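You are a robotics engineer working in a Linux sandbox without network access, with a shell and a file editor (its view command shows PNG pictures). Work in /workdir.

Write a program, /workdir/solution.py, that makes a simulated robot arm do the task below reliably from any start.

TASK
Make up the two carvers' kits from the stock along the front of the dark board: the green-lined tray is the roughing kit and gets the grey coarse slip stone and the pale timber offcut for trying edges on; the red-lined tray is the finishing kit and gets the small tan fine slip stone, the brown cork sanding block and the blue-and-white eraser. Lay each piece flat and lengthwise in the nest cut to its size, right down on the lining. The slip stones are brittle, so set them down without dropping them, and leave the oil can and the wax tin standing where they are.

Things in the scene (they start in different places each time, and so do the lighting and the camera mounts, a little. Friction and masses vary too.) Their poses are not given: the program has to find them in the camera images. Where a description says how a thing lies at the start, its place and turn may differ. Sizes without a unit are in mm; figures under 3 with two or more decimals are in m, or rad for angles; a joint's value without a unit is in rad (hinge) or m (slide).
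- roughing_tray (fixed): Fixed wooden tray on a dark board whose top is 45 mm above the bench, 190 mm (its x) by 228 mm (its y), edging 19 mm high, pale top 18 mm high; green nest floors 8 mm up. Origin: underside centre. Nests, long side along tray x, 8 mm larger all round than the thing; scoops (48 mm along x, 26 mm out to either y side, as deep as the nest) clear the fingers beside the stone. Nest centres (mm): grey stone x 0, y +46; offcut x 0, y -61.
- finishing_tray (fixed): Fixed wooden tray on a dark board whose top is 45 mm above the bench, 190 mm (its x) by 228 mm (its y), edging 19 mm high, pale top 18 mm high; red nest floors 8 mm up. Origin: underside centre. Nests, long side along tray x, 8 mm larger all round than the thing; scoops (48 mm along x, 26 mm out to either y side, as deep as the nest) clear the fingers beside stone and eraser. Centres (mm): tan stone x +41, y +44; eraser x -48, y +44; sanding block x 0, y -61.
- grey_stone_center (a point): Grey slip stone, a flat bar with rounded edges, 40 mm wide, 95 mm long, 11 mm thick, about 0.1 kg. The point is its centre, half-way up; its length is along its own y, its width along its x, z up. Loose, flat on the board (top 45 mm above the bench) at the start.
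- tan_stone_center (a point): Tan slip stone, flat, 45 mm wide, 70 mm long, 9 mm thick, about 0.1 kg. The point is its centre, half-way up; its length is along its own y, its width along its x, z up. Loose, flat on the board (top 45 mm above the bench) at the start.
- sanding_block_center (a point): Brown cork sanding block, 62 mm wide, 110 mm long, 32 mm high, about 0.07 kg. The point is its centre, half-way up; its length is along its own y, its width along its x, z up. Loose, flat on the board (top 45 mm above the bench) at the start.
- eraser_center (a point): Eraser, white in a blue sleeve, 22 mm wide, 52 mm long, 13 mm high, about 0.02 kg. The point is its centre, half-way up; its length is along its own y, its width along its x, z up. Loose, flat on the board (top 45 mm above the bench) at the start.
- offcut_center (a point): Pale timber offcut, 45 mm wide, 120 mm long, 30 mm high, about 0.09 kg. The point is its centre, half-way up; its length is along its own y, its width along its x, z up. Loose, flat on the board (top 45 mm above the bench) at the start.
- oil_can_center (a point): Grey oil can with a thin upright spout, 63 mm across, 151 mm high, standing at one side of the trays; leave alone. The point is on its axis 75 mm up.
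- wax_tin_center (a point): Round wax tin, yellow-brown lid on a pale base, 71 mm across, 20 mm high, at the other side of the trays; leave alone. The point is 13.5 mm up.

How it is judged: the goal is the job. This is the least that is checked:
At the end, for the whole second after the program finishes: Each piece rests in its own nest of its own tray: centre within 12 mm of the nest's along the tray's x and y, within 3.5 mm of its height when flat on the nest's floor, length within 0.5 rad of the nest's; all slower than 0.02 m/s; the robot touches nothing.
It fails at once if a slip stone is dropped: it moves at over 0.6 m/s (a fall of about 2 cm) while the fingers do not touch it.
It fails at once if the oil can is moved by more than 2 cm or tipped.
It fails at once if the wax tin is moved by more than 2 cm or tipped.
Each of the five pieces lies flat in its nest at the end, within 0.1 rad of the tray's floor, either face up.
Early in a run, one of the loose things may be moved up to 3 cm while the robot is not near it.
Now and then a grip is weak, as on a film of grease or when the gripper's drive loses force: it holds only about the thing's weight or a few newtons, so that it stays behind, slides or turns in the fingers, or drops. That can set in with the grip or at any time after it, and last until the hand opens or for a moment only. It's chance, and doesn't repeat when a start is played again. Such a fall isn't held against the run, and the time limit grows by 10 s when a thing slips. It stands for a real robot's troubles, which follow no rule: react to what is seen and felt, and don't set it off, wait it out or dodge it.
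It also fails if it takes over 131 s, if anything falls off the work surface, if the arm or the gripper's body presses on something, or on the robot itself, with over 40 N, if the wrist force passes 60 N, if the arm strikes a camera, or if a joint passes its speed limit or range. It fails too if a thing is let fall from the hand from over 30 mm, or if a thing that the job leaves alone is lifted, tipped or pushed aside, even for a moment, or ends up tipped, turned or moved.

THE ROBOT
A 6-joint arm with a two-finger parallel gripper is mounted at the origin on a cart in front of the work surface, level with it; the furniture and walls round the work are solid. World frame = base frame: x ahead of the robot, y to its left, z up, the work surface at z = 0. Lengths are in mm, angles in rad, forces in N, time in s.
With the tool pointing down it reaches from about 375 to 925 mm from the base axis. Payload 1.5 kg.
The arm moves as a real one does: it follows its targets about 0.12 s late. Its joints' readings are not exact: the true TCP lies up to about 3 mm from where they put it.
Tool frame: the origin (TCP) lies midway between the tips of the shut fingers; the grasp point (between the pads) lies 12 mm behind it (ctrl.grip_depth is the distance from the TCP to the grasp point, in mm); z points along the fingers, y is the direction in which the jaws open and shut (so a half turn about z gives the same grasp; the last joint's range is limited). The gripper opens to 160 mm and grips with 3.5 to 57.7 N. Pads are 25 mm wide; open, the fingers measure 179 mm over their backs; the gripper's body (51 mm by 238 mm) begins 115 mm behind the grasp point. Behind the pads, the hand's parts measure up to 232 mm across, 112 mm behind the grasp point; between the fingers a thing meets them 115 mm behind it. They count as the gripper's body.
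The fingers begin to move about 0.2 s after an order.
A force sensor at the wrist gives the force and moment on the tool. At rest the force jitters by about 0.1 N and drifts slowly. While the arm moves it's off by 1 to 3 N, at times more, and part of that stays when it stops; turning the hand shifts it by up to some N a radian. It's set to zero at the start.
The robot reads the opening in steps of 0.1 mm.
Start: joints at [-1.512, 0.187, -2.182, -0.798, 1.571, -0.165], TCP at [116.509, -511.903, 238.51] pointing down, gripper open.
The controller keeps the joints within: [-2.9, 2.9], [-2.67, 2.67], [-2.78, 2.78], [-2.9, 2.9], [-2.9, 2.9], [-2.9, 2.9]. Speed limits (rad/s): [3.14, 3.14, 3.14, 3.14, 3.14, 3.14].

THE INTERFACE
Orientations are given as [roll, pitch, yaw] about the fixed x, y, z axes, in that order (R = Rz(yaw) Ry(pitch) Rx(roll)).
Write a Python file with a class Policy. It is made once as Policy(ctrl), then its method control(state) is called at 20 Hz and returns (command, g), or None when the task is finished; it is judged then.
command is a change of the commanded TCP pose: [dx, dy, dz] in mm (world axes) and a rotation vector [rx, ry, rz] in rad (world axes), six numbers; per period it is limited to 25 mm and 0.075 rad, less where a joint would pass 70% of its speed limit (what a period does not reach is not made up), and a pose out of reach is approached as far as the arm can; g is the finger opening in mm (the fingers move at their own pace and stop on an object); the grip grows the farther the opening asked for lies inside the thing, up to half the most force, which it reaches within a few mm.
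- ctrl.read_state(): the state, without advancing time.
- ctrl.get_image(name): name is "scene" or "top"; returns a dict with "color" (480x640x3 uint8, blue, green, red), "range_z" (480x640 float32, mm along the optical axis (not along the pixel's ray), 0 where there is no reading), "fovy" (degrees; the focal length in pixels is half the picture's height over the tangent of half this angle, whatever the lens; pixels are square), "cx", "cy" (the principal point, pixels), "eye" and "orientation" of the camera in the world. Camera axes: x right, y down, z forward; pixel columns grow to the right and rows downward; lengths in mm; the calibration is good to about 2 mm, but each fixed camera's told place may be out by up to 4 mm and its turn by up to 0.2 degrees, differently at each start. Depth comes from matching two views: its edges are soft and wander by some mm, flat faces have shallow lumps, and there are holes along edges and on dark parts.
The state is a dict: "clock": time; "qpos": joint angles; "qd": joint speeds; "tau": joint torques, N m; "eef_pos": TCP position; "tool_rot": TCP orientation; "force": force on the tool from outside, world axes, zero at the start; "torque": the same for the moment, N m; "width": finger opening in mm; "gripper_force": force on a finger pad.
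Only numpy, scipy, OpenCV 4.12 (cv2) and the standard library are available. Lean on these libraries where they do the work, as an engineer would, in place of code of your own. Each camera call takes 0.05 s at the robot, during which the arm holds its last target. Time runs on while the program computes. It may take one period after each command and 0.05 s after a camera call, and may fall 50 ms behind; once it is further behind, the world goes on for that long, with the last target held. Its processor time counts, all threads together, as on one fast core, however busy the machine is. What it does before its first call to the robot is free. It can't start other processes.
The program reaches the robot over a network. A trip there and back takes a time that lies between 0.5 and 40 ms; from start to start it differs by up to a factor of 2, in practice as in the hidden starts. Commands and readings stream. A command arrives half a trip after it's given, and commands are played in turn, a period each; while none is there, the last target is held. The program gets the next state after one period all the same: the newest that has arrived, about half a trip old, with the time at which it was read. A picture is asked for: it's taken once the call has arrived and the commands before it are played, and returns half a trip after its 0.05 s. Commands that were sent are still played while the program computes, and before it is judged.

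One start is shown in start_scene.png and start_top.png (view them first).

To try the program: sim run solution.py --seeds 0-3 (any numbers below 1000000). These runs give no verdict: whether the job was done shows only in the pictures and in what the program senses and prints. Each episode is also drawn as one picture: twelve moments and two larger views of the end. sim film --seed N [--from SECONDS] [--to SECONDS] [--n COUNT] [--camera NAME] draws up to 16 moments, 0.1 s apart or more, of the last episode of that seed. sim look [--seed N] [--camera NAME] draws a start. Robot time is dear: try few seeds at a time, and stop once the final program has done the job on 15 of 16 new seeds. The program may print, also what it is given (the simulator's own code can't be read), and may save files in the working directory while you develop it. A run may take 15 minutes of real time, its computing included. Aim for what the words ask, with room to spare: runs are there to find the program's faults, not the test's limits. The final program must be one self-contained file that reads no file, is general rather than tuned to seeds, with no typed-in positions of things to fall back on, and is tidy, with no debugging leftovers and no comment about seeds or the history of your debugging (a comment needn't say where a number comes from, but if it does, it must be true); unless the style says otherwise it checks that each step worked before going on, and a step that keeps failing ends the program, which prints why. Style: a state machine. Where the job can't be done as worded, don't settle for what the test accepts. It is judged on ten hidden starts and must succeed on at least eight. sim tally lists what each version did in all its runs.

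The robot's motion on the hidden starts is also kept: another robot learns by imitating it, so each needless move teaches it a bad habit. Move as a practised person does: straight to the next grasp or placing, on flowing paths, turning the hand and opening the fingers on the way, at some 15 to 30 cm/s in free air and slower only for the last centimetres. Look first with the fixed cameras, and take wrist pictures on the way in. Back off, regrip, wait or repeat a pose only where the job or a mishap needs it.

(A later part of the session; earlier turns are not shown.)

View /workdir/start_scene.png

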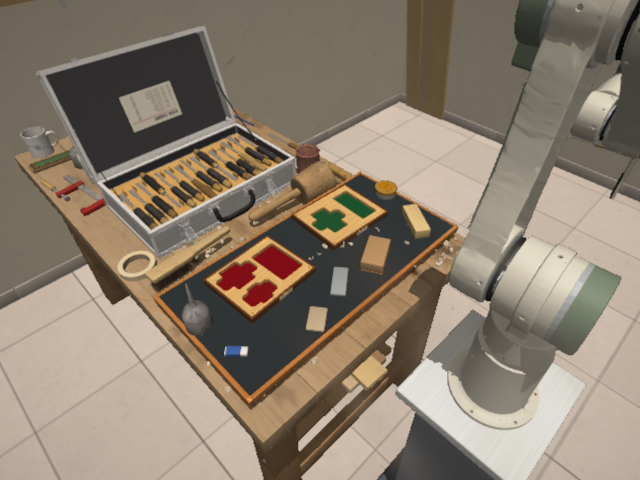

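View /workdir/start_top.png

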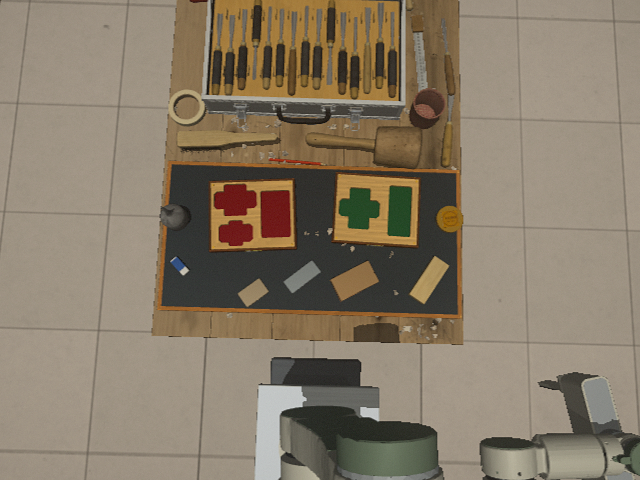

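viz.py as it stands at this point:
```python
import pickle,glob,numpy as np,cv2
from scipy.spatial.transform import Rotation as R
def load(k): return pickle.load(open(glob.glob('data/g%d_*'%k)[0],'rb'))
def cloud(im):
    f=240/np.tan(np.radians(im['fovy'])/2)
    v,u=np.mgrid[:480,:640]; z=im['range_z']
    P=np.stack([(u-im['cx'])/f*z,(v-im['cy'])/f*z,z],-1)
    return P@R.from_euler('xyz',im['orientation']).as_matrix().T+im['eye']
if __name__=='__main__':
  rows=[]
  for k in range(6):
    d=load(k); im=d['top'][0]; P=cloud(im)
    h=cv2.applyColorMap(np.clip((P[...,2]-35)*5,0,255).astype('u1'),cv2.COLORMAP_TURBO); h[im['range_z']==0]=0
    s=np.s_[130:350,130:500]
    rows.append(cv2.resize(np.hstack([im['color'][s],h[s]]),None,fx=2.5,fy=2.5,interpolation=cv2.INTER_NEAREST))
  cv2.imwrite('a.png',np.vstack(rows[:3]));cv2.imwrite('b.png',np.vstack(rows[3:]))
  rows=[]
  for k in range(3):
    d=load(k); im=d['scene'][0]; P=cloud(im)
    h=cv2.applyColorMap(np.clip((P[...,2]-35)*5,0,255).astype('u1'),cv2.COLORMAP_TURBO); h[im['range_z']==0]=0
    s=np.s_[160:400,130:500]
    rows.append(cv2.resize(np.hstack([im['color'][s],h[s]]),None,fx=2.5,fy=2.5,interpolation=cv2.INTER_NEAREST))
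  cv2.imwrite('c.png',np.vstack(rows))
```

```bash
cd /workdir; cat > probe.py <<'E'
import pickle, numpy as np
from scipy.spatial.transform import Rotation as R
class Policy:
    def __init__(s, ctrl):
        s.c=ctrl; s.st=ctrl.read_state(); s.log=[]; s.ims=[]
        s.p=s.st['eef_pos'].copy(); s.r=R.from_euler('xyz',s.st['tool_rot']); s.g=160; s.gen=s.run()
    def step(s,p,r):
        d=np.r_[p-s.p,(r*s.r.inv()).as_rotvec()]; s.p=np.array(p,float); s.r=r
        return d,s.g
    def move(s,p,yaw,T):
        p0=s.p.copy(); r0=s.r; dr=(R.from_euler('xyz',[np.pi,0,yaw])*r0.inv()).as_rotvec(); n=int(T*20)
        for i in range(1,n+1):
            u=i/n; u=u*u*(3-2*u)
            yield s.step(p0+(np.array(p)-p0)*u,R.from_rotvec(dr*u)*r0)
    def wait(s,T):
        for i in range(int(T*20)): yield s.step(s.p,s.r)
    def snap(s,n): s.ims.append((n,s.st,s.c.get_image('top'),s.c.get_image('scene')))
    def touch(s,v):
        f0=s.st['force'][2]
        while s.st['force'][2]-f0<5 and s.p[2]>25: yield s.step(s.p-[0,0,v/20],s.r)
        yield from s.wait(.6)
    def run(s):
        yield from s.wait(.5)
        yield from s.move([420,-280,200],-.7,1.8)
        s.g=75
        yield from s.move([436,60,100],-.12,1.8); yield from s.wait(.6); s.snap('above')
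        yield from s.move([436,60,60],-.12,.6)
        yield from s.touch(15); s.snap('touch')
        yield from s.move(s.p+[0,0,3.5],-.12,.3); yield from s.wait(.3)
        s.g=35; yield from s.wait(1.2); s.snap('grip')
        yield from s.move(s.p+[0,0,50],-.12,.6); yield from s.wait(.5); s.snap('lift')
        yield from s.move([646,214,80],.14,1.5); yield from s.wait(.6); s.snap('over')
        yield from s.touch(20); s.snap('down')
        s.g=60; yield from s.wait(.8)
        yield from s.move(s.p+[0,0,60],.14,.6); s.snap('up')
        s.g=160
        yield from s.move([450,-200,120],1.2,2); yield from s.wait(.6); s.snap('open')
        s.g=40
        yield from s.move([620,-200,100],0,1.5); yield from s.wait(1.); s.snap('right')
    def control(s,st):
        s.st=st; c=next(s.gen,None); s.log.append((st,s.p.copy(),s.r.as_euler('xyz'),s.g))
        if c is None: pickle.dump((s.log,s.ims),open('/workdir/probe.pkl','wb'))
        return c
E
sim run probe.py --seeds 0; cat > t2.py <<'E'
from viz import *
np.set_printoptions(precision=1,suppress=True,linewidth=200)
log,ims=pickle.load(open('probe.pkl','rb'))
for i,(st,p,r,g) in enumerate(log):
    if i%2==0 or 120<i<185: print('%.2f'%st['clock'],p,st['eef_pos']-p,((R.from_euler('xyz',st['tool_rot'])*R.from_euler('xyz',r).inv()).as_rotvec()*1000).round(),st['force'],(st['torque']*1000).round(),g,'%.1f %.1f'%(st['width'],st['gripper_force']))
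t=[np.hstack([cv2.resize(a['color'][110:370,130:500],None,fx=1.3,fy=1.3),cv2.resize(b['color'][130:390,130:500],None,fx=1.3,fy=1.3)]) for n,st,a,b in ims]
t.append(0*t[0])
cv2.imwrite('a.png',np.vstack([np.hstack(t[i:i+2]) for i in range(0,10,2)]))
E
python3 t2.py
```

View /workdir/a.png

```text
seed 0: ran (23.0 s)
  peaks (forces smoothed over 0.04 s; joint_speed as a share of its limit): {'wrist_N': 40.01, 'joint_speed': 0.45}
seed 0 drawn, picture: /workdir/pics/film_7_0.png
1 run
0.00 [ 116.2 -506.1  233.7] [0. 0. 0.] [0. 0. 0.] [0. 0. 0.] [-0. -1.  1.] 160 160.0 0.0
0.10 [ 116.2 -506.1  233.7] [ 0.  0. -0.] [ 0. -0.  0.] [ 0.1 -0.1 -0. ] [ 5.  0. 19.] 160 160.0 0.0
0.20 [ 116.2 -506.1  233.7] [0. 0. 0.] [-0. -0.  0.] [-0.2  0.  -0.2] [10. 16.  2.] 160 160.0 0.0
0.30 [ 116.2 -506.1  233.7] [0.  0.  0.1] [-0. -0. -0.] [-0.1 -0.  -0.1] [ 7. 19. -6.] 160 160.0 0.0
0.40 [ 116.2 -506.1  233.7] [0. 0. 0.] [-0. -0.  0.] [ 0.  -0.1  0. ] [-11.  -8. -22.] 160 160.0 0.0
0.50 [ 116.9 -505.6  233.6] [-0.7 -0.5  0.1] [-0. -0. -1.] [-0.  -0.1 -0.1] [-14.   8.   3.] 160 160.0 0.0
0.60 [ 122.2 -501.6  233. ] [-6.  -4.4  0.7] [  0.   0. -13.] [-0.1 -0.2 -0.1] [-0. -3.  2.] 160 160.0 0.0
0.70 [ 132.1 -494.2  231.9] [-14.2 -11.9   2.8] [ -3.   0. -30.] [-1.3 -0.5 -0.3] [-38.  71.  -6.] 160 160.0 0.0
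0.80 [ 146.2 -483.7  230.4] [-21.3 -19.6   5.5] [ -8.  -0. -46.] [-1.2 -0.4  0.1] [-39.  72.  -5.] 160 160.0 0.0
0.90 [ 163.6 -470.7  228.4] [-27.1 -24.6   6.7] [-10.  -0. -58.] [-1.1 -0.6 -0.2] [ 3. 67.  3.] 160 160.0 0.0
1.00 [ 183.9 -455.6  226.2] [-31.8 -28.6   7.7] [-10.  -1. -68.] [-0.6 -0.2 -0.5] [-25.  58. -11.] 160 160.0 0.0
1.10 [ 206.4 -438.9  223.7] [-35.8 -31.6   8.2] [-10.  -2. -76.] [-0.6 -0.2 -0.4] [ 2. 54.  3.] 160 160.0 0.0
1.20 [ 230.5 -421.   221. ] [-38.9 -33.9   8.7] [-10.  -2. -83.] [ 0.1  0.6 -0.5] [20. 38. -6.] 160 160.0 0.0
1.30 [ 255.4 -402.4  218.3] [-40.9 -35.4   9. ] [-10.  -3. -87.] [-1.5 -0.1 -0.3] [35. 44.  6.] 160 160.0 0.0
1.40 [ 280.7 -383.6  215.5] [-41.9 -36.1   9.2] [-10.  -4. -89.] [-0.6  1.1 -0.5] [18. 30.  4.] 160 160.0 0.0
1.50 [ 305.7 -365.   212.7] [-41.9 -36.    9.5] [-10.  -4. -89.] [-0.6  1.  -0.4] [50. 70.  8.] 160 160.0 0.0
1.60 [ 329.8 -347.1  210. ] [-40.6 -35.4  10. ] [-11.  -6. -86.] [-0.5  0.9  0. ] [30. 37.  1.] 160 160.0 0.0
1.70 [ 352.2 -330.4  207.5] [-38.4 -33.6   9.7] [-10.  -7. -81.] [-0.6  0.2 -0.3] [40. 38.  8.] 160 160.0 0.0
1.80 [ 372.5 -315.3  205.3] [-35.5 -30.3   8.7] [ -8.  -7. -74.] [-1.   0.8 -0.6] [69. 33. 15.] 160 160.0 0.0
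1.90 [ 390.  -302.3  203.3] [-31.4 -26.8   7.9] [ -8.  -7. -64.] [-0.1  0.1 -0.2] [40.  3.  6.] 160 160.0 0.0
2.00 [ 404.  -291.9  201.8] [-26.  -22.8   7.3] [ -8.  -7. -53.] [-0.5  0.2 -0.1] [68. 15.  5.] 160 160.0 0.0
2.10 [ 414.  -284.4  200.7] [-19.7 -17.9   6.5] [ -7.  -8. -39.] [-0.6  0.4  0.1] [66. 16. 11.] 160 160.0 0.0
2.20 [ 419.3 -280.5  200.1] [-12.2 -12.3   5.6] [ -7.  -8. -23.] [-1.1  0.6 -0.2] [112.  -2.  -2.] 160 160.0 0.0
2.30 [ 420.  -279.2  199.8] [-4.3 -7.9  5.1] [-8. -8. -8.] [-0.3  1.1 -0.1] [75. -2. 10.] 75 160.0 0.0
2.40 [ 420.3 -273.3  198. ] [ -0.8 -11.9   6.6] [-10.  -9. -11.] [-0.5  0.3 -0.5] [40.  1. 10.] 75 160.0 0.0
2.50 [ 420.8 -262.1  194.7] [ -0.2 -21.9  10. ] [-12. -10. -27.] [-0.9 -1.1  0.1] [-48.  47.  -2.] 75 160.0 0.0
2.60 [ 421.6 -246.4  190.1] [ -0.6 -30.4  12.1] [-12. -10. -41.] [-1.1 -1.4 -0.1] [-55.  45.   2.] 75 148.9 0.0
2.70 [ 422.5 -226.9  184.4] [ -1.4 -36.5  13.4] [-10.  -9. -53.] [-1.1 -0.2 -0.7] [-19.  69.   6.] 75 129.7 0.0
2.80 [ 423.6 -204.2  177.7] [ -1.5 -41.9  15.3] [-10. -10. -62.] [-0.4 -0.7 -0.7] [-17.  52.   4.] 75 109.6 0.0
2.90 [ 424.8 -179.   170.3] [ -1.4 -46.4  17.2] [-10. -11. -69.] [-0.7 -1.   0.2] [-5. 69. -8.] 75 89.3 0.0
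3.00 [ 426.  -152.1  162.4] [ -1.2 -50.   18.7] [-11. -13. -74.] [-1.5 -1.8  0.3] [-7. 64. -5.] 75 77.0 0.0
3.10 [ 427.3 -124.2  154.2] [ -1.2 -52.2  19.5] [-10. -13. -78.] [-0.5  0.4  0.3] [-13.  66.   7.] 75 75.3 0.0
3.20 [428.7 -95.8 145.8] [ -1.1 -53.3  19.9] [ -9. -14. -80.] [-1.5 -0.8 -0.2] [16. 69. 11.] 75 75.0 0.0
3.30 [430.  -67.9 137.6] [ -0.9 -53.2  19.9] [ -9. -15. -80.] [-1.1 -0.6 -0.5] [30. 81. 13.] 75 75.0 0.0
3.40 [431.2 -41.  129.7] [ -0.7 -51.8  19.5] [ -8. -15. -77.] [-1.8 -0.6  0.3] [21. 60. 14.] 75 75.0 0.0
3.50 [432.4 -15.8 122.3] [ -0.5 -49.3  18.7] [ -7. -16. -73.] [-0.6  0.2 -0.8] [31. 73. -4.] 75 75.0 0.0
3.60 [433.5   6.9 115.6] [ -0.3 -45.5  17.6] [ -6. -16. -67.] [-1.9 -0.2 -1.2] [24. 83. 18.] 75 75.0 0.0
3.70 [434.4  26.4 109.9] [  0.  -40.5  16. ] [ -5. -16. -58.] [-1.3 -0.4 -0. ] [51. 79. 10.] 75 75.0 0.0
3.80 [435.2  42.1 105.3] [  0.3 -34.4  14.2] [ -4. -16. -48.] [-1.1 -0.3  0.1] [61. 66.  0.] 75 75.0 0.0
3.90 [435.7  53.3 102. ] [  0.1 -27.   11.8] [ -4. -15. -35.] [-1.1 -0.3 -0.9] [60. 61. 26.] 75 75.0 0.0
4.00 [436.   59.2 100.2] [ -0.2 -18.4   8.9] [ -3. -14. -20.] [-2.   0.7 -0.6] [86. 73.  2.] 75 75.0 0.0
4.10 [436.  60. 100.] [ 0.3 -9.8  6.3] [ -3. -14.  -6.] [-1.2 -0.  -0.4] [67. 59. 20.] 75 75.0 0.0
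4.20 [436.  60. 100.] [ 0.4 -6.1  5.1] [ -4. -14.   0.] [-1.4  0.2 -0.2] [62. 87. 23.] 75 75.0 0.0
4.30 [436.  60. 100.] [ 0.7 -6.1  5.2] [ -4. -14.  -0.] [-1.2 -0.6 -0.2] [-7. 70. 11.] 75 75.0 0.0
4.40 [436.  60. 100.] [ 0.7 -6.   5.2] [ -4. -14.  -0.] [-1.7 -0.5 -0.3] [-4. 82. 17.] 75 75.0 0.0
4.50 [436.  60. 100.] [ 0.7 -6.   5.2] [ -4. -15.  -0.] [-1.3 -0.5 -0.3] [ 5. 81.  7.] 75 75.0 0.0
4.60 [436.  60. 100.] [ 0.7 -6.   5.2] [ -4. -15.  -0.] [-1.3 -0.4 -0.3] [-5. 78. 35.] 75 75.0 0.0
4.70 [436.   60.   99.2] [ 0.6 -6.   5.8] [ -4. -14.  -0.] [-1.6 -0.4 -0.3] [10. 92. 29.] 75 75.0 0.0
4.92 [436.   60.   93.8] [ 0.7 -6.  11.2] [ -4. -14.  -0.] [-1.4 -0.4 -0.1] [ -8. 107.   8.] 75 75.0 0.0
5.02 [436.  60.  85.] [ 2.1 -6.1 18.6] [ -5. -18.  -0.] [-1.2 -0.7  0.8] [ 8. 59. 17.] 75 75.0 0.0
5.12 [436.  60.  75.] [ 1.9 -6.1 21.7] [ -4. -18.  -0.] [-1.9 -0.5  0.1] [ 1. 77.  7.] 75 75.0 0.0
5.22 [436.   60.   66.2] [ 1.3 -6.  20.5] [ -4. -15.  -0.] [-0.9 -0.9  0.3] [30. 61. 11.] 75 75.0 0.0
5.32 [436.   60.   60.8] [ 0.8 -6.  15.7] [ -4. -13.  -0.] [-1.2 -0.5 -1.1] [ 9. 71. 10.] 75 75.0 0.0
5.42 [436.   60.   59.2] [ 0.3 -6.   8.7] [ -4. -11.  -0.] [-1.6 -0.3 -1.2] [20. 73. 16.] 75 75.0 0.0
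5.52 [436.   60.   57.8] [-0.2 -6.   6. ] [ -4. -10.  -0.] [-1.8 -0.8 -0.7] [ 4. 85. 10.] 75 75.0 0.0
5.62 [436.   60.   56.2] [ 0.8 -6.   7.2] [ -4. -14.  -0.] [-1.6 -0.4  0.2] [ 2. 73. -2.] 75 75.0 0.0
5.72 [436.   60.   54.8] [ 1.1 -6.   7.9] [ -4. -15.  -0.] [-1.2 -0.6 -0.1] [23. 71. 17.] 75 75.0 0.0
5.82 [436.   60.   53.2] [ 1.  -6.   7.9] [ -4. -15.  -0.] [-1.3 -0.3 -0.1] [ 9. 78.  1.] 75 75.0 0.0
5.92 [436.   60.   51.8] [ 0.7 -6.   7.7] [ -4. -14.  -0.] [-1.1 -0.7  0. ] [ 8. 87. 11.] 75 75.0 0.0
6.02 [436.   60.   50.2] [ 0.6 -6.   7.5] [ -4. -14.  -0.] [-1.5 -0.2 -0.1] [27. 98.  7.] 75 75.0 0.0
6.12 [436.   60.   48.8] [ 0.4 -5.9  7.4] [ -4. -14.  -0.] [-1.5 -0.2 -0.3] [ 4. 93. 14.] 75 75.0 0.0
6.17 [436.  60.  48.] [ 0.3 -5.9  7.3] [ -4. -14.  -0.] [-1.5 -0.4  0.1] [12. 67. 14.] 75 75.0 0.0
6.22 [436.   60.   47.2] [ 0.3 -5.9  7.3] [ -4. -13.  -0.] [-1.3 -0.8 -0. ] [19. 64. 17.] 75 75.0 0.0
6.27 [436.   60.   46.5] [ 0.2 -5.9  7.3] [ -4. -13.  -0.] [-1.5 -0.7 -0.3] [11. 64.  6.] 75 75.0 0.0
6.32 [436.   60.   46.5] [ 0.5 -6.1  7. ] [ -5. -15.  -1.] [-4.3  0.6  8.2] [ -91.  825. -125.] 75 75.0 4.2
6.37 [436.   60.   46.5] [ 1.2 -6.2  6.9] [ -6. -17.  -2.] [-5.8  1.1 14.3] [-246. 1277. -189.] 75 75.0 7.2
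6.42 [436.   60.   46.5] [ 1.6 -6.4  6.9] [ -6. -19.  -2.] [-7.2  1.5 18.3] [-334. 1625. -258.] 75 75.0 9.3
6.47 [436.   60.   46.5] [ 1.9 -6.5  6.8] [ -7. -20.  -2.] [-7.6  1.6 19.9] [-365. 1719. -287.] 75 75.0 9.9
6.52 [436.   60.   46.5] [ 1.9 -6.5  6.8] [ -7. -21.  -2.] [-7.4  1.4 19.5] [-377. 1699. -265.] 75 75.0 9.8
6.57 [436.   60.   46.5] [ 1.9 -6.5  6.8] [ -7. -21.  -2.] [-7.3  1.3 18.9] [-390. 1655. -271.] 75 75.0 9.5
6.62 [436.   60.   46.5] [ 1.9 -6.5  6.8] [ -7. -21.  -2.] [-7.4  1.6 19.1] [-387. 1674. -274.] 75 75.0 9.5
6.67 [436.   60.   46.5] [ 1.9 -6.5  6.8] [ -7. -21.  -2.] [-7.4  1.3 18.9] [-403. 1688. -278.] 75 75.0 9.5
6.72 [436.   60.   46.5] [ 1.9 -6.5  6.8] [ -7. -21.  -2.] [-7.5  1.3 18.9] [-384. 1678. -267.] 75 75.0 9.5
6.77 [436.   60.   46.5] [ 1.9 -6.5  6.8] [ -7. -21.  -2.] [-7.3  1.3 19. ] [-397. 1690. -271.] 75 75.0 9.5
6.82 [436.   60.   46.5] [ 1.9 -6.5  6.8] [ -7. -21.  -2.] [-7.3  1.5 18.9] [-401. 1682. -282.] 75 75.0 9.5
6.87 [436.   60.   46.5] [ 1.9 -6.5  6.8] [ -7. -21.  -2.] [-7.4  1.4 18.9] [-389. 1676. -266.] 75 75.0 9.5
6.92 [436.   60.   46.8] [ 1.9 -6.5  6.6] [ -7. -21.  -2.] [-7.4  1.3 18.9] [-396. 1659. -286.] 75 75.0 9.5
7.08 [436.   60.   47.4] [ 1.9 -6.5  5.9] [ -7. -21.  -2.] [-7.2  1.4 18.8] [-400. 1678. -281.] 75 75.0 9.5
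7.13 [436.   60.   48.2] [ 1.9 -6.5  5.1] [ -7. -21.  -2.] [-7.5  1.4 18.9] [-394. 1676. -276.] 75 75.0 9.5
7.18 [436.   60.   49.1] [ 1.9 -6.5  4.3] [ -7. -20.  -2.] [-6.9  1.3 17.2] [-393. 1504. -242.] 75 75.0 8.6
7.23 [436.   60.   49.7] [ 1.9 -6.4  3.7] [ -6. -20.  -1.] [-3.4  0.3 10.6] [-348.  668.  -85.] 75 75.0 5.4
7.28 [436.  60.  50.] [ 1.7 -6.4  3.6] [ -6. -18.   0.] [ 0.5 -1.1  3. ] [-274. -226.   70.] 75 75.0 1.5
7.33 [436.  60.  50.] [ 0.7 -6.   3.6] [ -5. -15.  -0.] [-1.1 -0.9  0.6] [-92. -18.  46.] 75 75.0 0.5
7.38 [436.  60.  50.] [ 0.1 -5.6  3.8] [ -4. -13.  -0.] [-1.5 -0.2 -0.4] [ 61. 107.  24.] 75 75.0 0.0
7.43 [436.  60.  50.] [ 0.3 -5.7  4.3] [ -4. -13.  -0.] [-1.2 -0.7 -0.1] [-10.  62.   2.] 75 75.0 0.0
7.48 [436.  60.  50.] [ 0.4 -5.7  4.6] [ -4. -14.  -0.] [-1.  -0.5 -0.1] [14. 66. 15.] 75 75.0 0.0
7.53 [436.  60.  50.] [ 0.3 -5.7  4.6] [ -4. -13.  -0.] [-1.2 -0.4 -0.2] [-7. 78.  7.] 75 75.0 0.0
7.58 [436.  60.  50.] [ 0.2 -5.7  4.6] [ -4. -13.  -0.] [-1.  -0.5 -0.2] [14. 54. -3.] 75 75.0 0.0
7.63 [436.  60.  50.] [ 0.2 -5.7  4.5] [ -4. -13.  -0.] [-1.2 -0.4 -0.2] [22. 52.  3.] 35 75.0 0.0
7.68 [436.  60.  50.] [ 0.2 -5.7  4.5] [ -4. -13.  -0.] [-1.2 -0.4 -0.2] [ 9. 61. 15.] 35 75.0 0.0
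7.73 [436.  60.  50.] [ 0.2 -5.7  4.6] [ -4. -13.   0.] [-1.  -0.3 -0.2] [-1. 71.  4.] 35 75.0 0.0
7.78 [436.  60.  50.] [ 0.2 -5.7  4.6] [ -4. -13.   0.] [-1.  -0.2 -0.5] [14. 67. 29.] 35 75.0 0.0
7.83 [436.  60.  50.] [ 0.2 -5.7  4.7] [ -4. -13.   0.] [-1.2 -0.4 -0.1] [ 5. 60.  3.] 35 75.0 0.0
7.88 [436.  60.  50.] [ 0.2 -5.7  4.7] [ -4. -13.   0.] [-1.1 -0.6 -0.1] [13. 60. -3.] 35 71.6 0.0
7.93 [436.  60.  50.] [ 0.3 -5.7  4.7] [ -4. -13.   0.] [-0.9 -0.3 -0.3] [15. 81.  9.] 35 64.0 0.0
7.98 [436.  60.  50.] [ 0.3 -5.7  4.7] [ -4. -13.   0.] [-1.  -0.4 -0.4] [ 7. 59.  5.] 35 54.6 0.0
8.03 [436.  60.  50.] [ 0.3 -5.7  4.8] [ -4. -13.   0.] [-1.2 -0.5 -0.3] [15. 56. -5.] 35 44.7 0.0
8.08 [436.  60.  50.] [ 0.3 -5.7  4.8] [ -4. -13.   0.] [-0.9 -0.3 -0.3] [ 1. 50.  8.] 35 38.4 0.0
8.13 [436.  60.  50.] [ 0.3 -5.7  4.8] [ -4. -13.   0.] [-0.9 -0.4 -0.4] [ 7. 58. 11.] 35 36.2 0.0
8.18 [436.  60.  50.] [ 0.3 -5.7  4.8] [ -4. -13.   0.] [-1.  -0.4 -0.2] [ 4. 61.  1.] 35 35.4 0.0
8.23 [436.  60.  50.] [ 0.3 -5.7  4.8] [ -4. -13.   0.] [-1.  -0.3 -0.1] [13. 67.  8.] 35 35.1 0.0
8.28 [436.  60.  50.] [ 0.3 -5.7  4.8] [ -4. -13.   0.] [-1.2 -0.4 -0.2] [ 6. 56. 16.] 35 35.0 0.0
8.33 [436.  60.  50.] [ 0.3 -5.7  4.8] [ -4. -13.   0.] [-1.  -0.6 -0.3] [12. 71.  4.] 35 35.0 0.0
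8.38 [436.  60.  50.] [ 0.3 -5.8  4.8] [ -4. -13.   0.] [-1.2 -0.2 -0.2] [15. 66.  7.] 35 35.0 0.0
8.43 [436.  60.  50.] [ 0.3 -5.8  4.8] [ -4. -13.   0.] [-1.2 -0.5 -0.2] [ 3. 53. -3.] 35 35.0 0.0
8.48 [436.  60.  50.] [ 0.3 -5.8  4.8] [ -4. -13.   0.] [-1.1 -0.4 -0.2] [ 6. 63. 17.] 35 35.0 0.0
8.53 [436.  60.  50.] [ 0.3 -5.8  4.8] [ -4. -13.   0.] [-1.2 -0.3 -0.1] [ 17.  55. -19.] 35 35.0 0.0
8.58 [436.  60.  50.] [ 0.3 -5.8  4.8] [ -4. -13.   0.] [-1.1 -0.2 -0.2] [ 8. 67.  1.] 35 35.0 0.0
8.63 [436.  60.  50.] [ 0.3 -5.8  4.8] [ -4. -13.   0.] [-1.1 -0.4 -0.4] [11. 67.  2.] 35 35.0 0.0
8.68 [436.  60.  50.] [ 0.3 -5.8  4.8] [ -4. -13.   0.] [-1.2 -0.3 -0.2] [-6. 62. 25.] 35 35.0 0.0
8.73 [436.  60.  50.] [ 0.3 -5.8  4.8] [ -4. -13.   0.] [-1.  -0.4 -0.1] [21. 59.  2.] 35 35.0 0.0
8.78 [436.  60.  50.] [ 0.3 -5.8  4.8] [ -4. -13.   0.] [-1.1 -0.3 -0.3] [11. 48. 23.] 35 35.0 0.0
8.83 [436.  60.  51.] [ 0.3 -5.8  3.8] [ -4. -13.   0.] [-1.2 -0.4 -0.1] [-2. 69. 24.] 35 35.0 0.0
9.00 [436.   60.   53.7] [ 0.3 -5.8  1.1] [ -4. -13.   0.] [-1.1 -0.4 -0.2] [ 9. 59.  6.] 35 35.0 0.0
9.05 [436.   60.   57.8] [ 0.1 -5.8 -3. ] [ -4. -13.   0.] [-1.2 -0.6 -0.5] [ 9. 63.  9.] 35 35.0 0.0
9.10 [436.  60.  63.] [-0.4 -5.8 -7.8] [ -4. -11.  -0.] [-1.5 -0.4 -1.1] [ 4. 75.  8.] 35 35.0 0.0
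9.15 [436.   60.   68.8] [ -0.8  -5.8 -12. ] [-4. -9. -0.] [-1.3 -0.4 -1.3] [ 19. 104.  22.] 35 35.0 0.0
9.20 [436.  60.  75.] [ -0.7  -5.8 -14.7] [-4. -9. -0.] [-1.3 -0.9 -1.3] [22. 82.  4.] 35 35.0 0.0
9.25 [436.   60.   81.2] [ -0.3  -5.8 -15.9] [ -4. -10.   0.] [-1.2 -0.5 -0.5] [13. 80.  8.] 35 35.0 0.0
9.30 [436.  60.  87.] [ -0.2  -5.8 -16. ] [ -4. -11.   0.] [-1.3 -0.7 -0.9] [ 6. 64.  7.] 35 35.0 0.0
9.35 [436.   60.   92.2] [ -0.3  -5.7 -14.9] [ -4. -12.   0.] [-0.9 -0.5 -0.6] [10. 57.  6.] 35 35.0 0.0
9.40 [436.   60.   96.3] [ -0.5  -5.7 -12.7] [ -4. -12.   0.] [-2.2 -0.7  0.2] [  2. 104.  12.] 35 35.0 0.0
9.45 [436.  60.  99.] [-0.4 -5.7 -9.1] [ -4. -13.   0.] [-1.3 -0.4  0.4] [ 5. 73. -7.] 35 35.0 0.0
9.50 [436.  60. 100.] [-0.  -5.7 -4.3] [ -4. -15.   0.] [-1.7 -0.3  0.3] [ 5. 63. -6.] 35 35.0 0.0
9.55 [436.  60. 100.] [ 0.3 -5.7  0.6] [ -4. -17.   0.] [-1.4 -0.4  0.4] [ 8. 83. 12.] 35 35.0 0.0
9.65 [436.  60. 100.] [ 1.  -5.7  6.2] [ -4. -19.   0.] [-1.3 -0.9  1.2] [ 3. 69.  6.] 35 35.0 0.0
9.75 [436.  60. 100.] [ 0.  -5.8  5.4] [ -4. -15.   0.] [-1.6 -0.8 -0.6] [-5. 74. 18.] 35 35.0 0.0
9.85 [436.  60. 100.] [-0.3 -5.7  4.6] [ -4. -13.   0.] [-1.1 -0.5  0.1] [-4. 70. 28.] 35 35.0 0.0
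9.95 [436.  60. 100.] [-0.2 -5.7  4.3] [ -4. -12.   0.] [-1.3 -0.5  0.2] [26. 65. 11.] 35 35.0 0.0
10.05 [436.7  60.5  99.9] [-0.7 -6.2  4.5] [ -4. -12.  -1.] [-1.5 -0.6  0. ] [28. 73.  2.] 35 35.0 0.0
10.27 [441.9  64.3  99.4] [ -5.8 -10.1   5. ] [ -4. -12.  -7.] [-1.7 -0.5 -0.1] [-9. 91. 20.] 35 35.0 0.0
10.37 [451.6  71.4  98.5] [-13.4 -16.2   5.8] [ -4. -12. -17.] [-2.3 -1.4 -0.1] [-28. 154.  -5.] 35 35.0 0.0
10.47 [465.   81.2  97.2] [-19.9 -21.1   6.5] [ -4. -13. -26.] [-1.6 -0.6 -0.1] [-48. 113.   9.] 35 35.0 0.0
10.57 [481.4  93.3  95.7] [-25.1 -25.    7.1] [ -4. -13. -32.] [-1.9 -1.4  0.1] [-40. 110.   9.] 35 35.0 0.0
10.67 [500.  106.9  93.9] [-29.5 -28.1   7.4] [ -3. -13. -37.] [-1.3 -1.3  0.8] [-29. 102.   6.] 35 35.0 0.0
10.77 [520.1 121.7  92. ] [-32.7 -30.3   7.5] [ -3. -13. -41.] [-2.4 -1.2  0.3] [-21. 112.  11.] 35 35.0 0.0
10.87 [541. 137.  90.] [-34.7 -31.5   7.4] [ -3. -12. -43.] [-2.4 -1.4 -0.2] [-9. 93. 17.] 35 35.0 0.0
10.97 [561.9 152.3  88. ] [-35.4 -31.8   7.2] [ -2. -12. -43.] [-1.3 -0.5 -0.3] [-8. 82. 19.] 35 35.0 0.0
11.07 [582.  167.1  86.1] [-34.9 -31.3   6.8] [ -2. -11. -43.] [-1.1 -0.6 -0.7] [-4. 87. 17.] 35 35.0 0.0
11.17 [600.6 180.7  84.3] [-33.1 -29.8   6.2] [ -2. -11. -40.] [-2.4 -0.2 -0.4] [ 7. 66. 17.] 35 35.0 0.0
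11.27 [617.  192.8  82.8] [-30.1 -27.3   5.5] [ -2. -10. -36.] [-1.7 -0.5  0.2] [22. 63. 26.] 35 35.0 0.0
11.37 [630.4 202.6  81.5] [-25.8 -24.    4.7] [ -2. -10. -31.] [-1.5 -0.9 -0.1] [24. 42.  6.] 35 35.0 0.0
11.47 [640.1 209.7  80.6] [-20.2 -19.7   3.8] [ -1.  -9. -23.] [-1.4 -0.6 -1.1] [37. 53. 13.] 35 35.0 0.0
11.57 [645.3 213.5  80.1] [-13.3 -14.5   2.8] [ -1.  -9. -15.] [-1.2 -0.2 -0.4] [15. 18. 24.] 35 35.0 0.0
11.67 [646. 214.  80.] [-5.8 -8.9  1.8] [-1. -9. -5.] [-0.9 -0.7 -0.1] [43. 18. 19.] 35 35.0 0.0
11.77 [646. 214.  80.] [-2.  -6.3  1.9] [ -1. -10.  -1.] [-1.2 -0.7 -0.3] [25. 36. 21.] 35 35.0 0.0
11.87 [646. 214.  80.] [-1.1 -6.2  2.7] [ -1. -11.  -0.] [-1.4 -0.9  0.1] [ 2. 49. 13.] 35 35.0 0.0
11.97 [646. 214.  80.] [-1.4 -6.1  2.8] [ -1. -10.  -0.] [-1.5 -0.6 -0.6] [-5. 83.  4.] 35 35.0 0.0
12.07 [646. 214.  80.] [-0.5 -6.1  3.9] [ -1. -12.  -0.] [-1.2 -1.1 -0.3] [-22.  52.  -6.] 35 35.0 0.0
12.17 [646. 214.  80.] [-0.1 -5.9  4.4] [ -1. -13.   0.] [-1.5 -0.8 -0.3] [-1. 79.  8.] 35 35.0 0.0
12.27 [646. 214.  79.] [ 0.  -5.9  5.5] [ -1. -13.  -0.] [-1.7 -0.9 -0.3] [-18.  87.  15.] 35 35.0 0.0
12.48 [646. 214.  77.] [ 0.2 -5.9  7.7] [ -1. -14.   0.] [-1.5 -0.6 -0.1] [-16.  88.   5.] 35 35.0 0.0
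12.58 [646. 214.  75.] [ 0.7 -5.7  9.3] [ -0. -15.   0.] [-1.2 -0.4  0.3] [-1. 63. 18.] 35 35.0 0.0
12.68 [646. 214.  73.] [ 0.5 -5.8  8.8] [ -0. -15.   0.] [-1.6 -0.9 -0.3] [ 1. 69. 14.] 35 35.0 0.0
12.78 [646. 214.  71.] [ 0.5 -5.8  8.4] [ -0. -14.   0.] [-1.6 -0.5  0.1] [ 4. 74.  5.] 35 35.0 0.0
12.88 [646. 214.  69.] [ 0.6 -5.8  8.4] [ -0. -14.   0.] [-1.6 -0.7  0.1] [ 2. 84. 28.] 35 35.0 0.0
12.98 [646. 214.  67.] [ 0.8 -5.7  8.4] [ -0. -15.   0.] [-1.5 -1.   0.2] [-10.  71.  20.] 35 35.0 0.0
13.08 [646. 214.  65.] [ 0.8 -5.7  8.5] [ -0. -15.   0.] [-1.1 -0.6  0.4] [-1. 56.  5.] 35 35.0 0.0
13.18 [646. 214.  63.] [ 0.6 -5.8  8.3] [ -0. -14.   0.] [-1.6 -0.6  0.1] [-0. 89.  8.] 35 35.0 0.0
13.28 [646. 214.  61.] [ 0.5 -5.8  8.2] [ -0. -14.   0.] [-1.7 -1.1 -0.3] [-13.  82.  16.] 35 35.0 0.0
13.38 [646. 214.  59.] [ 0.4 -5.8  8.2] [ -0. -14.   0.] [-1.5 -0.7 -0.2] [-3. 84. 21.] 35 35.0 0.0
13.48 [646. 214.  57.] [ 0.4 -5.8  8.2] [ -0. -14.   0.] [-2.  -0.4 -0. ] [-9. 99. 22.] 35 35.0 0.0
13.58 [646. 214.  55.] [ 0.4 -5.8  8.2] [ -0. -14.   0.] [-1.5 -0.8 -0. ] [-2. 81. 14.] 35 35.0 0.0
13.68 [646. 214.  53.] [ 0.4 -5.8  8.1] [ -0. -14.   0.] [-1.3 -0.7 -0. ] [-17.  75.  14.] 35 35.0 0.0
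13.78 [646. 214.  51.] [ 0.3 -5.8  8.1] [ -0. -14.   0.] [-1.4 -0.6  0.1] [-8. 64. 15.] 35 35.0 0.0
13.88 [646. 214.  49.] [ 0.3 -5.8  8.1] [ -0. -14.   0.] [-1.7 -0.6 -0.1] [18. 61.  8.] 35 35.0 0.0
13.98 [646. 214.  47.] [ 0.2 -5.8  8. ] [ -0. -14.   0.] [-1.8 -0.6  0.5] [ 3. 80. -2.] 35 35.0 0.0
14.08 [646. 214.  45.] [ 0.1 -5.9  8. ] [ -0. -14.   0.] [-1.7 -0.6  0.3] [ 1. 86. 16.] 35 35.0 0.0
14.18 [646. 214.  45.] [ 0.3 -5.8  7.1] [ -0. -15.   3.] [-17.3  -5.6  22.6] [-754. 4205.  382.] 35 35.0 11.4
14.28 [646. 214.  45.] [ 0.4 -5.8  7.1] [ -0. -16.   5.] [-23.4  -7.3  28.8] [-1030.  5680.   473.] 35 34.9 14.4
14.38 [646. 214.  45.] [ 0.4 -5.7  7.1] [ -0. -16.   5.] [-23.5  -7.5  28.6] [-1092.  5710.   473.] 35 34.9 14.4
14.48 [646. 214.  45.] [ 0.4 -5.7  7.1] [ -0. -16.   5.] [-23.5  -7.5  28.7] [-1090.  5691.   474.] 35 34.9 14.3
14.58 [646. 214.  45.] [ 0.4 -5.7  7.1] [ -0. -16.   5.] [-23.5  -7.3  28.6] [-1073.  5738.   496.] 35 34.9 14.4
14.68 [646. 214.  45.] [ 0.4 -5.7  7.1] [ -0. -16.   5.] [-23.6  -7.4  28.7] [-1082.  5713.   465.] 35 34.9 14.4
14.90 [646. 214.  45.] [ 0.4 -5.7  7.1] [ -0. -16.   5.] [-23.6  -7.6  28.7] [-1082.  5707.   469.] 60 34.9 14.4
15.00 [646. 214.  45.] [ 0.4 -5.7  7.1] [ -0. -16.   5.] [-23.5  -7.5  28.6] [-1095.  5700.   485.] 60 34.9 14.4
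15.10 [646. 214.  45.] [ 0.7 -7.3  7.2] [ -6. -17.   6.] [-25.8 -11.8  33.1] [-2126.  6350.   544.] 60 38.2 16.4
15.20 [646. 214.  45.] [ 1.4 -1.1  7.5] [ 13. -18.   2.] [-0.6  6.8  0.9] [1770. -317.   84.] 60 54.4 3.7
15.30 [646. 214.  45.] [1.2 1.2 7.6] [ 18. -18.   1.] [-7.5  9.4 13.3] [2094. 1668. -228.] 60 59.2 8.7
15.40 [646. 214.  45.] [1.1 1.5 7.6] [ 17. -18.   2.] [-5.4  9.1  9.8] [2021. 1033. -110.] 60 59.8 7.4
15.50 [646. 214.  45.] [1.1 1.6 7.6] [ 17. -18.   2.] [-5.7  9.  10.5] [2011. 1121. -129.] 60 59.9 7.7
15.60 [646. 214.  45.] [1.1 1.6 7.6] [ 18. -18.   2.] [-5.9  9.  10.7] [2086. 1164. -142.] 60 59.9 7.7
15.70 [646.  214.   49.4] [1.1 1.6 3.2] [ 18. -18.   2.] [-5.9  9.3 10.7] [2073. 1167. -148.] 60 59.9 7.7
15.80 [646.  214.   60.6] [ 0.9  1.6 -7.8] [ 18. -18.   4.] [ 1.7 10.   0.5] [2526. -739.  118.] 60 59.9 5.6
15.90 [646. 214.  75.] [ -2.4   1.3 -20. ] [18. -7.  4.] [  1.8   9.9 -10.2] [2913. -713.  106.] 60 59.9 5.1
16.00 [646.  214.   89.4] [ -3.6  -3.7 -24.3] [ 0. -4.  4.] [-2.  -4.2 -1.3] [-519.   87.    2.] 60 59.9 0.0
16.10 [646.  214.  100.6] [  0.1  -5.9 -17.4] [ -0. -14.   0.] [-0.7 -0.7  0.8] [31. 52. 16.] 60 60.0 0.0
16.20 [646. 214. 105.] [-0.1 -5.3 -7.8] [  0. -14.   1.] [-1.9 -1.1 -0.1] [  2. 125.   4.] 60 60.0 0.0
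16.42 [644.6 211.  105.1] [ 2.1 -2.8  4.9] [ -0. -16.  -7.] [-1.4 -1.7  0.3] [-43.  37.  -4.] 160 60.0 0.0
16.52 [640.5 202.4 105.4] [4.9 5.7 3.5] [  0. -12. -26.] [-1.2  0.5  0.1] [74. 46. 18.] 160 60.0 0.0
16.62 [634.1 188.8 105.9] [ 9.  14.2  2.8] [ -0. -12. -46.] [-1.3 -0.2 -0.6] [55. 50.  8.] 160 63.3 0.0
16.72 [625.6 170.9 106.6] [12.6 21.7  2.6] [ -0. -12. -66.] [-1.3  0.7 -0.4] [41. 35.  4.] 160 80.3 0.0
16.82 [615.4 149.3 107.3] [16.  28.3  2.6] [  1. -12. -84.] [-1.   0.1  0.3] [40. 58. 14.] 160 100.2 0.0
16.92 [603.7 124.6 108.2] [18.9 33.9  2.7] [  2. -13. -99.] [-1.1 -0.2 -0.6] [31. 45. 12.] 160 120.6 0.0
17.02 [590.8  97.4 109.2] [21.3 38.4  2.8] [   2.  -13. -111.] [-1.5 -0.3  0.3] [12. 67. 13.] 160 140.8 0.0
17.12 [577.   68.3 110.3] [23.2 41.9  2.9] [   3.  -13. -120.] [-1.3 -0.1  0.9] [21. 67. 14.] 160 156.8 0.0
17.22 [562.7  37.9 111.4] [24.5 44.3  3.1] [   4.  -13. -127.] [-1.3 -1.1 -0.7] [ 2. 77.  1.] 160 159.6 0.0
17.32 [548.    7.  112.5] [25.4 45.7  3.3] [   5.  -13. -131.] [-1.7 -1.  -0.3] [-17.  56.  23.] 160 159.9 0.0
17.42 [533.3 -23.9 113.6] [25.8 46.   3.5] [   6.  -13. -133.] [-2.  -0.9 -1.4] [-25.  66.   9.] 160 160.0 0.0
17.52 [519.  -54.3 114.7] [25.6 45.2  3.7] [   7.  -13. -132.] [-1.2 -0.1 -1.4] [-33.  85.  20.] 160 160.0 0.0
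17.62 [505.2 -83.4 115.8] [24.9 43.4  3.9] [   8.  -12. -128.] [-1.1 -0.7 -0.4] [-62.  77.   6.] 160 160.0 0.0
17.72 [ 492.3 -110.6  116.8] [23.6 40.6  4.1] [   8.  -12. -122.] [-2.9 -1.1 -0.3] [-79.  77.  20.] 160 160.0 0.0
17.82 [ 480.6 -135.3  117.7] [21.8 36.7  4.3] [   8.  -11. -113.] [-1.4 -2.4 -0.1] [-85.  79.  24.] 160 160.0 0.0
17.92 [ 470.4 -156.9  118.4] [19.5 31.7  4.6] [   9.  -11. -101.] [-1.2 -1.1 -0.1] [-76.  76.  26.] 160 160.0 0.0
18.02 [ 461.9 -174.8  119.1] [16.7 25.7  4.9] [  9. -10. -87.] [-2.4 -1.9 -0.6] [-105.   74.   22.] 160 160.0 0.0
18.12 [ 455.5 -188.4  119.6] [13.5 18.6  5.3] [  9. -10. -69.] [-1.4 -2.1 -0.5] [-105.   62.   12.] 160 160.0 0.0
18.22 [ 451.4 -197.   119.9] [10.  10.3  5.9] [  8. -11. -50.] [-2.  -3.5 -0.1] [-127.   98.   37.] 160 160.0 0.0
18.32 [ 450. -200.  120.] [5.6 1.2 6.2] [  8. -11. -27.] [-1.6 -2.8 -0. ] [-149.   99.   22.] 160 160.0 0.0
18.42 [ 450. -200.  120.] [ 2.3 -5.8  6.5] [  8. -10. -10.] [-2.  -2.8  0.3] [-147.  125.   28.] 160 160.0 0.0
18.52 [ 450. -200.  120.] [ 1.3 -6.9  6.2] [ 10. -10.  -3.] [-1.3 -2.2  0. ] [-76.  67.  34.] 160 160.0 0.0
18.62 [ 450. -200.  120.] [ 0.9 -6.4  5.9] [10. -9. -1.] [-1.4 -1.9  0. ] [-77.  73.  20.] 160 160.0 0.0
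18.72 [ 450. -200.  120.] [ 0.8 -6.3  5.8] [11. -9. -0.] [-1.2 -1.8  0. ] [-67.  37.  14.] 160 160.0 0.0
18.82 [ 450. -200.  120.] [ 0.6 -6.2  5.4] [11. -8. -0.] [-1.3 -1.5 -0.1] [-63.  56.  17.] 160 160.0 0.0
18.92 [ 450. -200.  120.] [ 0.4 -6.1  5.1] [12. -8. -0.] [-1.  -2.  -0.2] [-84.  57.  33.] 160 160.0 0.0
19.13 [ 452.2 -200.   119.7] [-1.8 -6.   5.1] [12. -7. 15.] [-0.8 -2.1 -0.1] [-71.  55.   7.] 40 160.0 0.0
19.23 [ 458.3 -200.   119. ] [-7.9 -5.6  5.5] [12. -7. 52.] [-1.8 -1.8  0.4] [-77.  89.  31.] 40 160.0 0.0
19.33 [ 467.7 -200.   117.9] [-14.4  -5.2   5.8] [13. -6. 92.] [-2.5 -2.2 -0.7] [-61. 130.  28.] 40 156.6 0.0
19.43 [ 479.8 -200.   116.5] [-19.1  -5.4   6.5] [ 12.  -7. 128.] [-2.  -1.6  0.1] [-54. 110.  37.] 40 139.6 0.0
19.53 [ 494.1 -200.   114.8] [-23.2  -5.4   6.9] [ 11.  -8. 156.] [-2.  -1.9  0.1] [-51.  93.   8.] 40 119.7 0.0
19.63 [ 509.8 -200.   113. ] [-26.2  -5.3   7. ] [ 11.  -9. 178.] [-2.2 -1.   0. ] [-56.  94.  15.] 40 99.4 0.0
19.73 [ 526.5 -200.   111. ] [-28.2  -5.2   7.1] [ 10. -10. 192.] [-2.3 -1.5  0.2] [-45.  97.  41.] 40 79.1 0.0
19.83 [ 543.5 -200.   109. ] [-29.2  -5.1   6.9] [  9. -11. 200.] [-2.4 -1.7 -0.7] [-48.  99.  22.] 40 58.9 0.0
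19.93 [ 560.2 -200.   107. ] [-29.2  -5.    6.7] [  8. -11. 200.] [-1.9 -1.5 -0.2] [-46.  61.  30.] 40 43.1 0.0
20.03 [ 575.9 -200.   105.2] [-28.2  -4.9   6.3] [  6. -11. 193.] [-1.9 -1.4 -0.3] [-33.  90.  23.] 40 40.3 0.0
20.13 [ 590.2 -200.   103.5] [-26.1  -4.8   5.7] [  5. -11. 178.] [-1.  -1.7 -0.2] [-21.  52.  27.] 40 40.0 0.0
20.23 [ 602.3 -200.   102.1] [-23.1  -4.7   5.1] [  4. -11. 157.] [-2.  -1.2 -0.5] [-34.  55.  13.] 40 40.0 0.0
20.33 [ 611.7 -200.   101. ] [-19.   -4.6   4.4] [  3. -10. 128.] [-1.1 -1.  -0.3] [-8. 40. -6.] 40 40.0 0.0
20.43 [ 617.8 -200.   100.3] [-13.8  -4.5   3.5] [  2. -10.  92.] [-1.2 -0.5 -0. ] [-18.  41.  -7.] 40 40.0 0.0
20.53 [ 620. -200.  100.] [-7.6 -4.5  2.6] [  1. -10.  49.] [-1.1 -0.8  0. ] [-1. 21. -3.] 40 40.0 0.0
20.63 [ 620. -200.  100.] [-2.8 -4.4  1.9] [  1. -10.  15.] [-0.8 -0.9 -0.6] [-15.  18.   5.] 40 40.0 0.0
20.73 [ 620. -200.  100.] [-1.4 -4.7  2.2] [  0. -10.   4.] [-1.7 -0.2 -0.2] [ 4. 72. 12.] 40 40.0 0.0
20.83 [ 620. -200.  100.] [-1.1 -5.   2.6] [ -0. -10.   1.] [-1.7 -0.6  0.2] [ 4. 84. 13.] 40 40.0 0.0
20.93 [ 620. -200.  100.] [-0.7 -5.2  3.2] [ -1. -11.   0.] [-1.7 -0.6 -0.5] [ 3. 82. 17.] 40 40.0 0.0
21.03 [ 620. -200.  100.] [-0.2 -5.5  4.1] [ -2. -13.   0.] [-1.5 -0.4 -0.1] [ 0. 75. 14.] 40 40.0 0.0
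21.13 [ 620. -200.  100.] [ 0.1 -5.6  4.4] [ -2. -13.   0.] [-1.5 -0.5 -0.2] [-11.  61.   7.] 40 40.0 0.0
21.23 [ 620. -200.  100.] [ 0.2 -5.6  4.6] [ -2. -13.   0.] [-1.4 -0.5  0. ] [25. 76.  4.] 40 40.0 0.0
21.33 [ 620. -200.  100.] [ 0.2 -5.7  4.7] [ -2. -14.   0.] [-1.4 -0.4 -0. ] [ 1. 78. 13.] 40 40.0 0.0
21.43 [ 620. -200.  100.] [ 0.3 -5.7  4.7] [ -2. -14.   0.] [-1.6 -0.4 -0.1] [14. 74.  2.] 40 40.0 0.0
21.53 [ 620. -200.  100.] [ 0.3 -5.7  4.7] [ -2. -14.   0.] [-1.6 -0.2  0.1] [ 5. 86. 11.] 40 40.0 0.0
```

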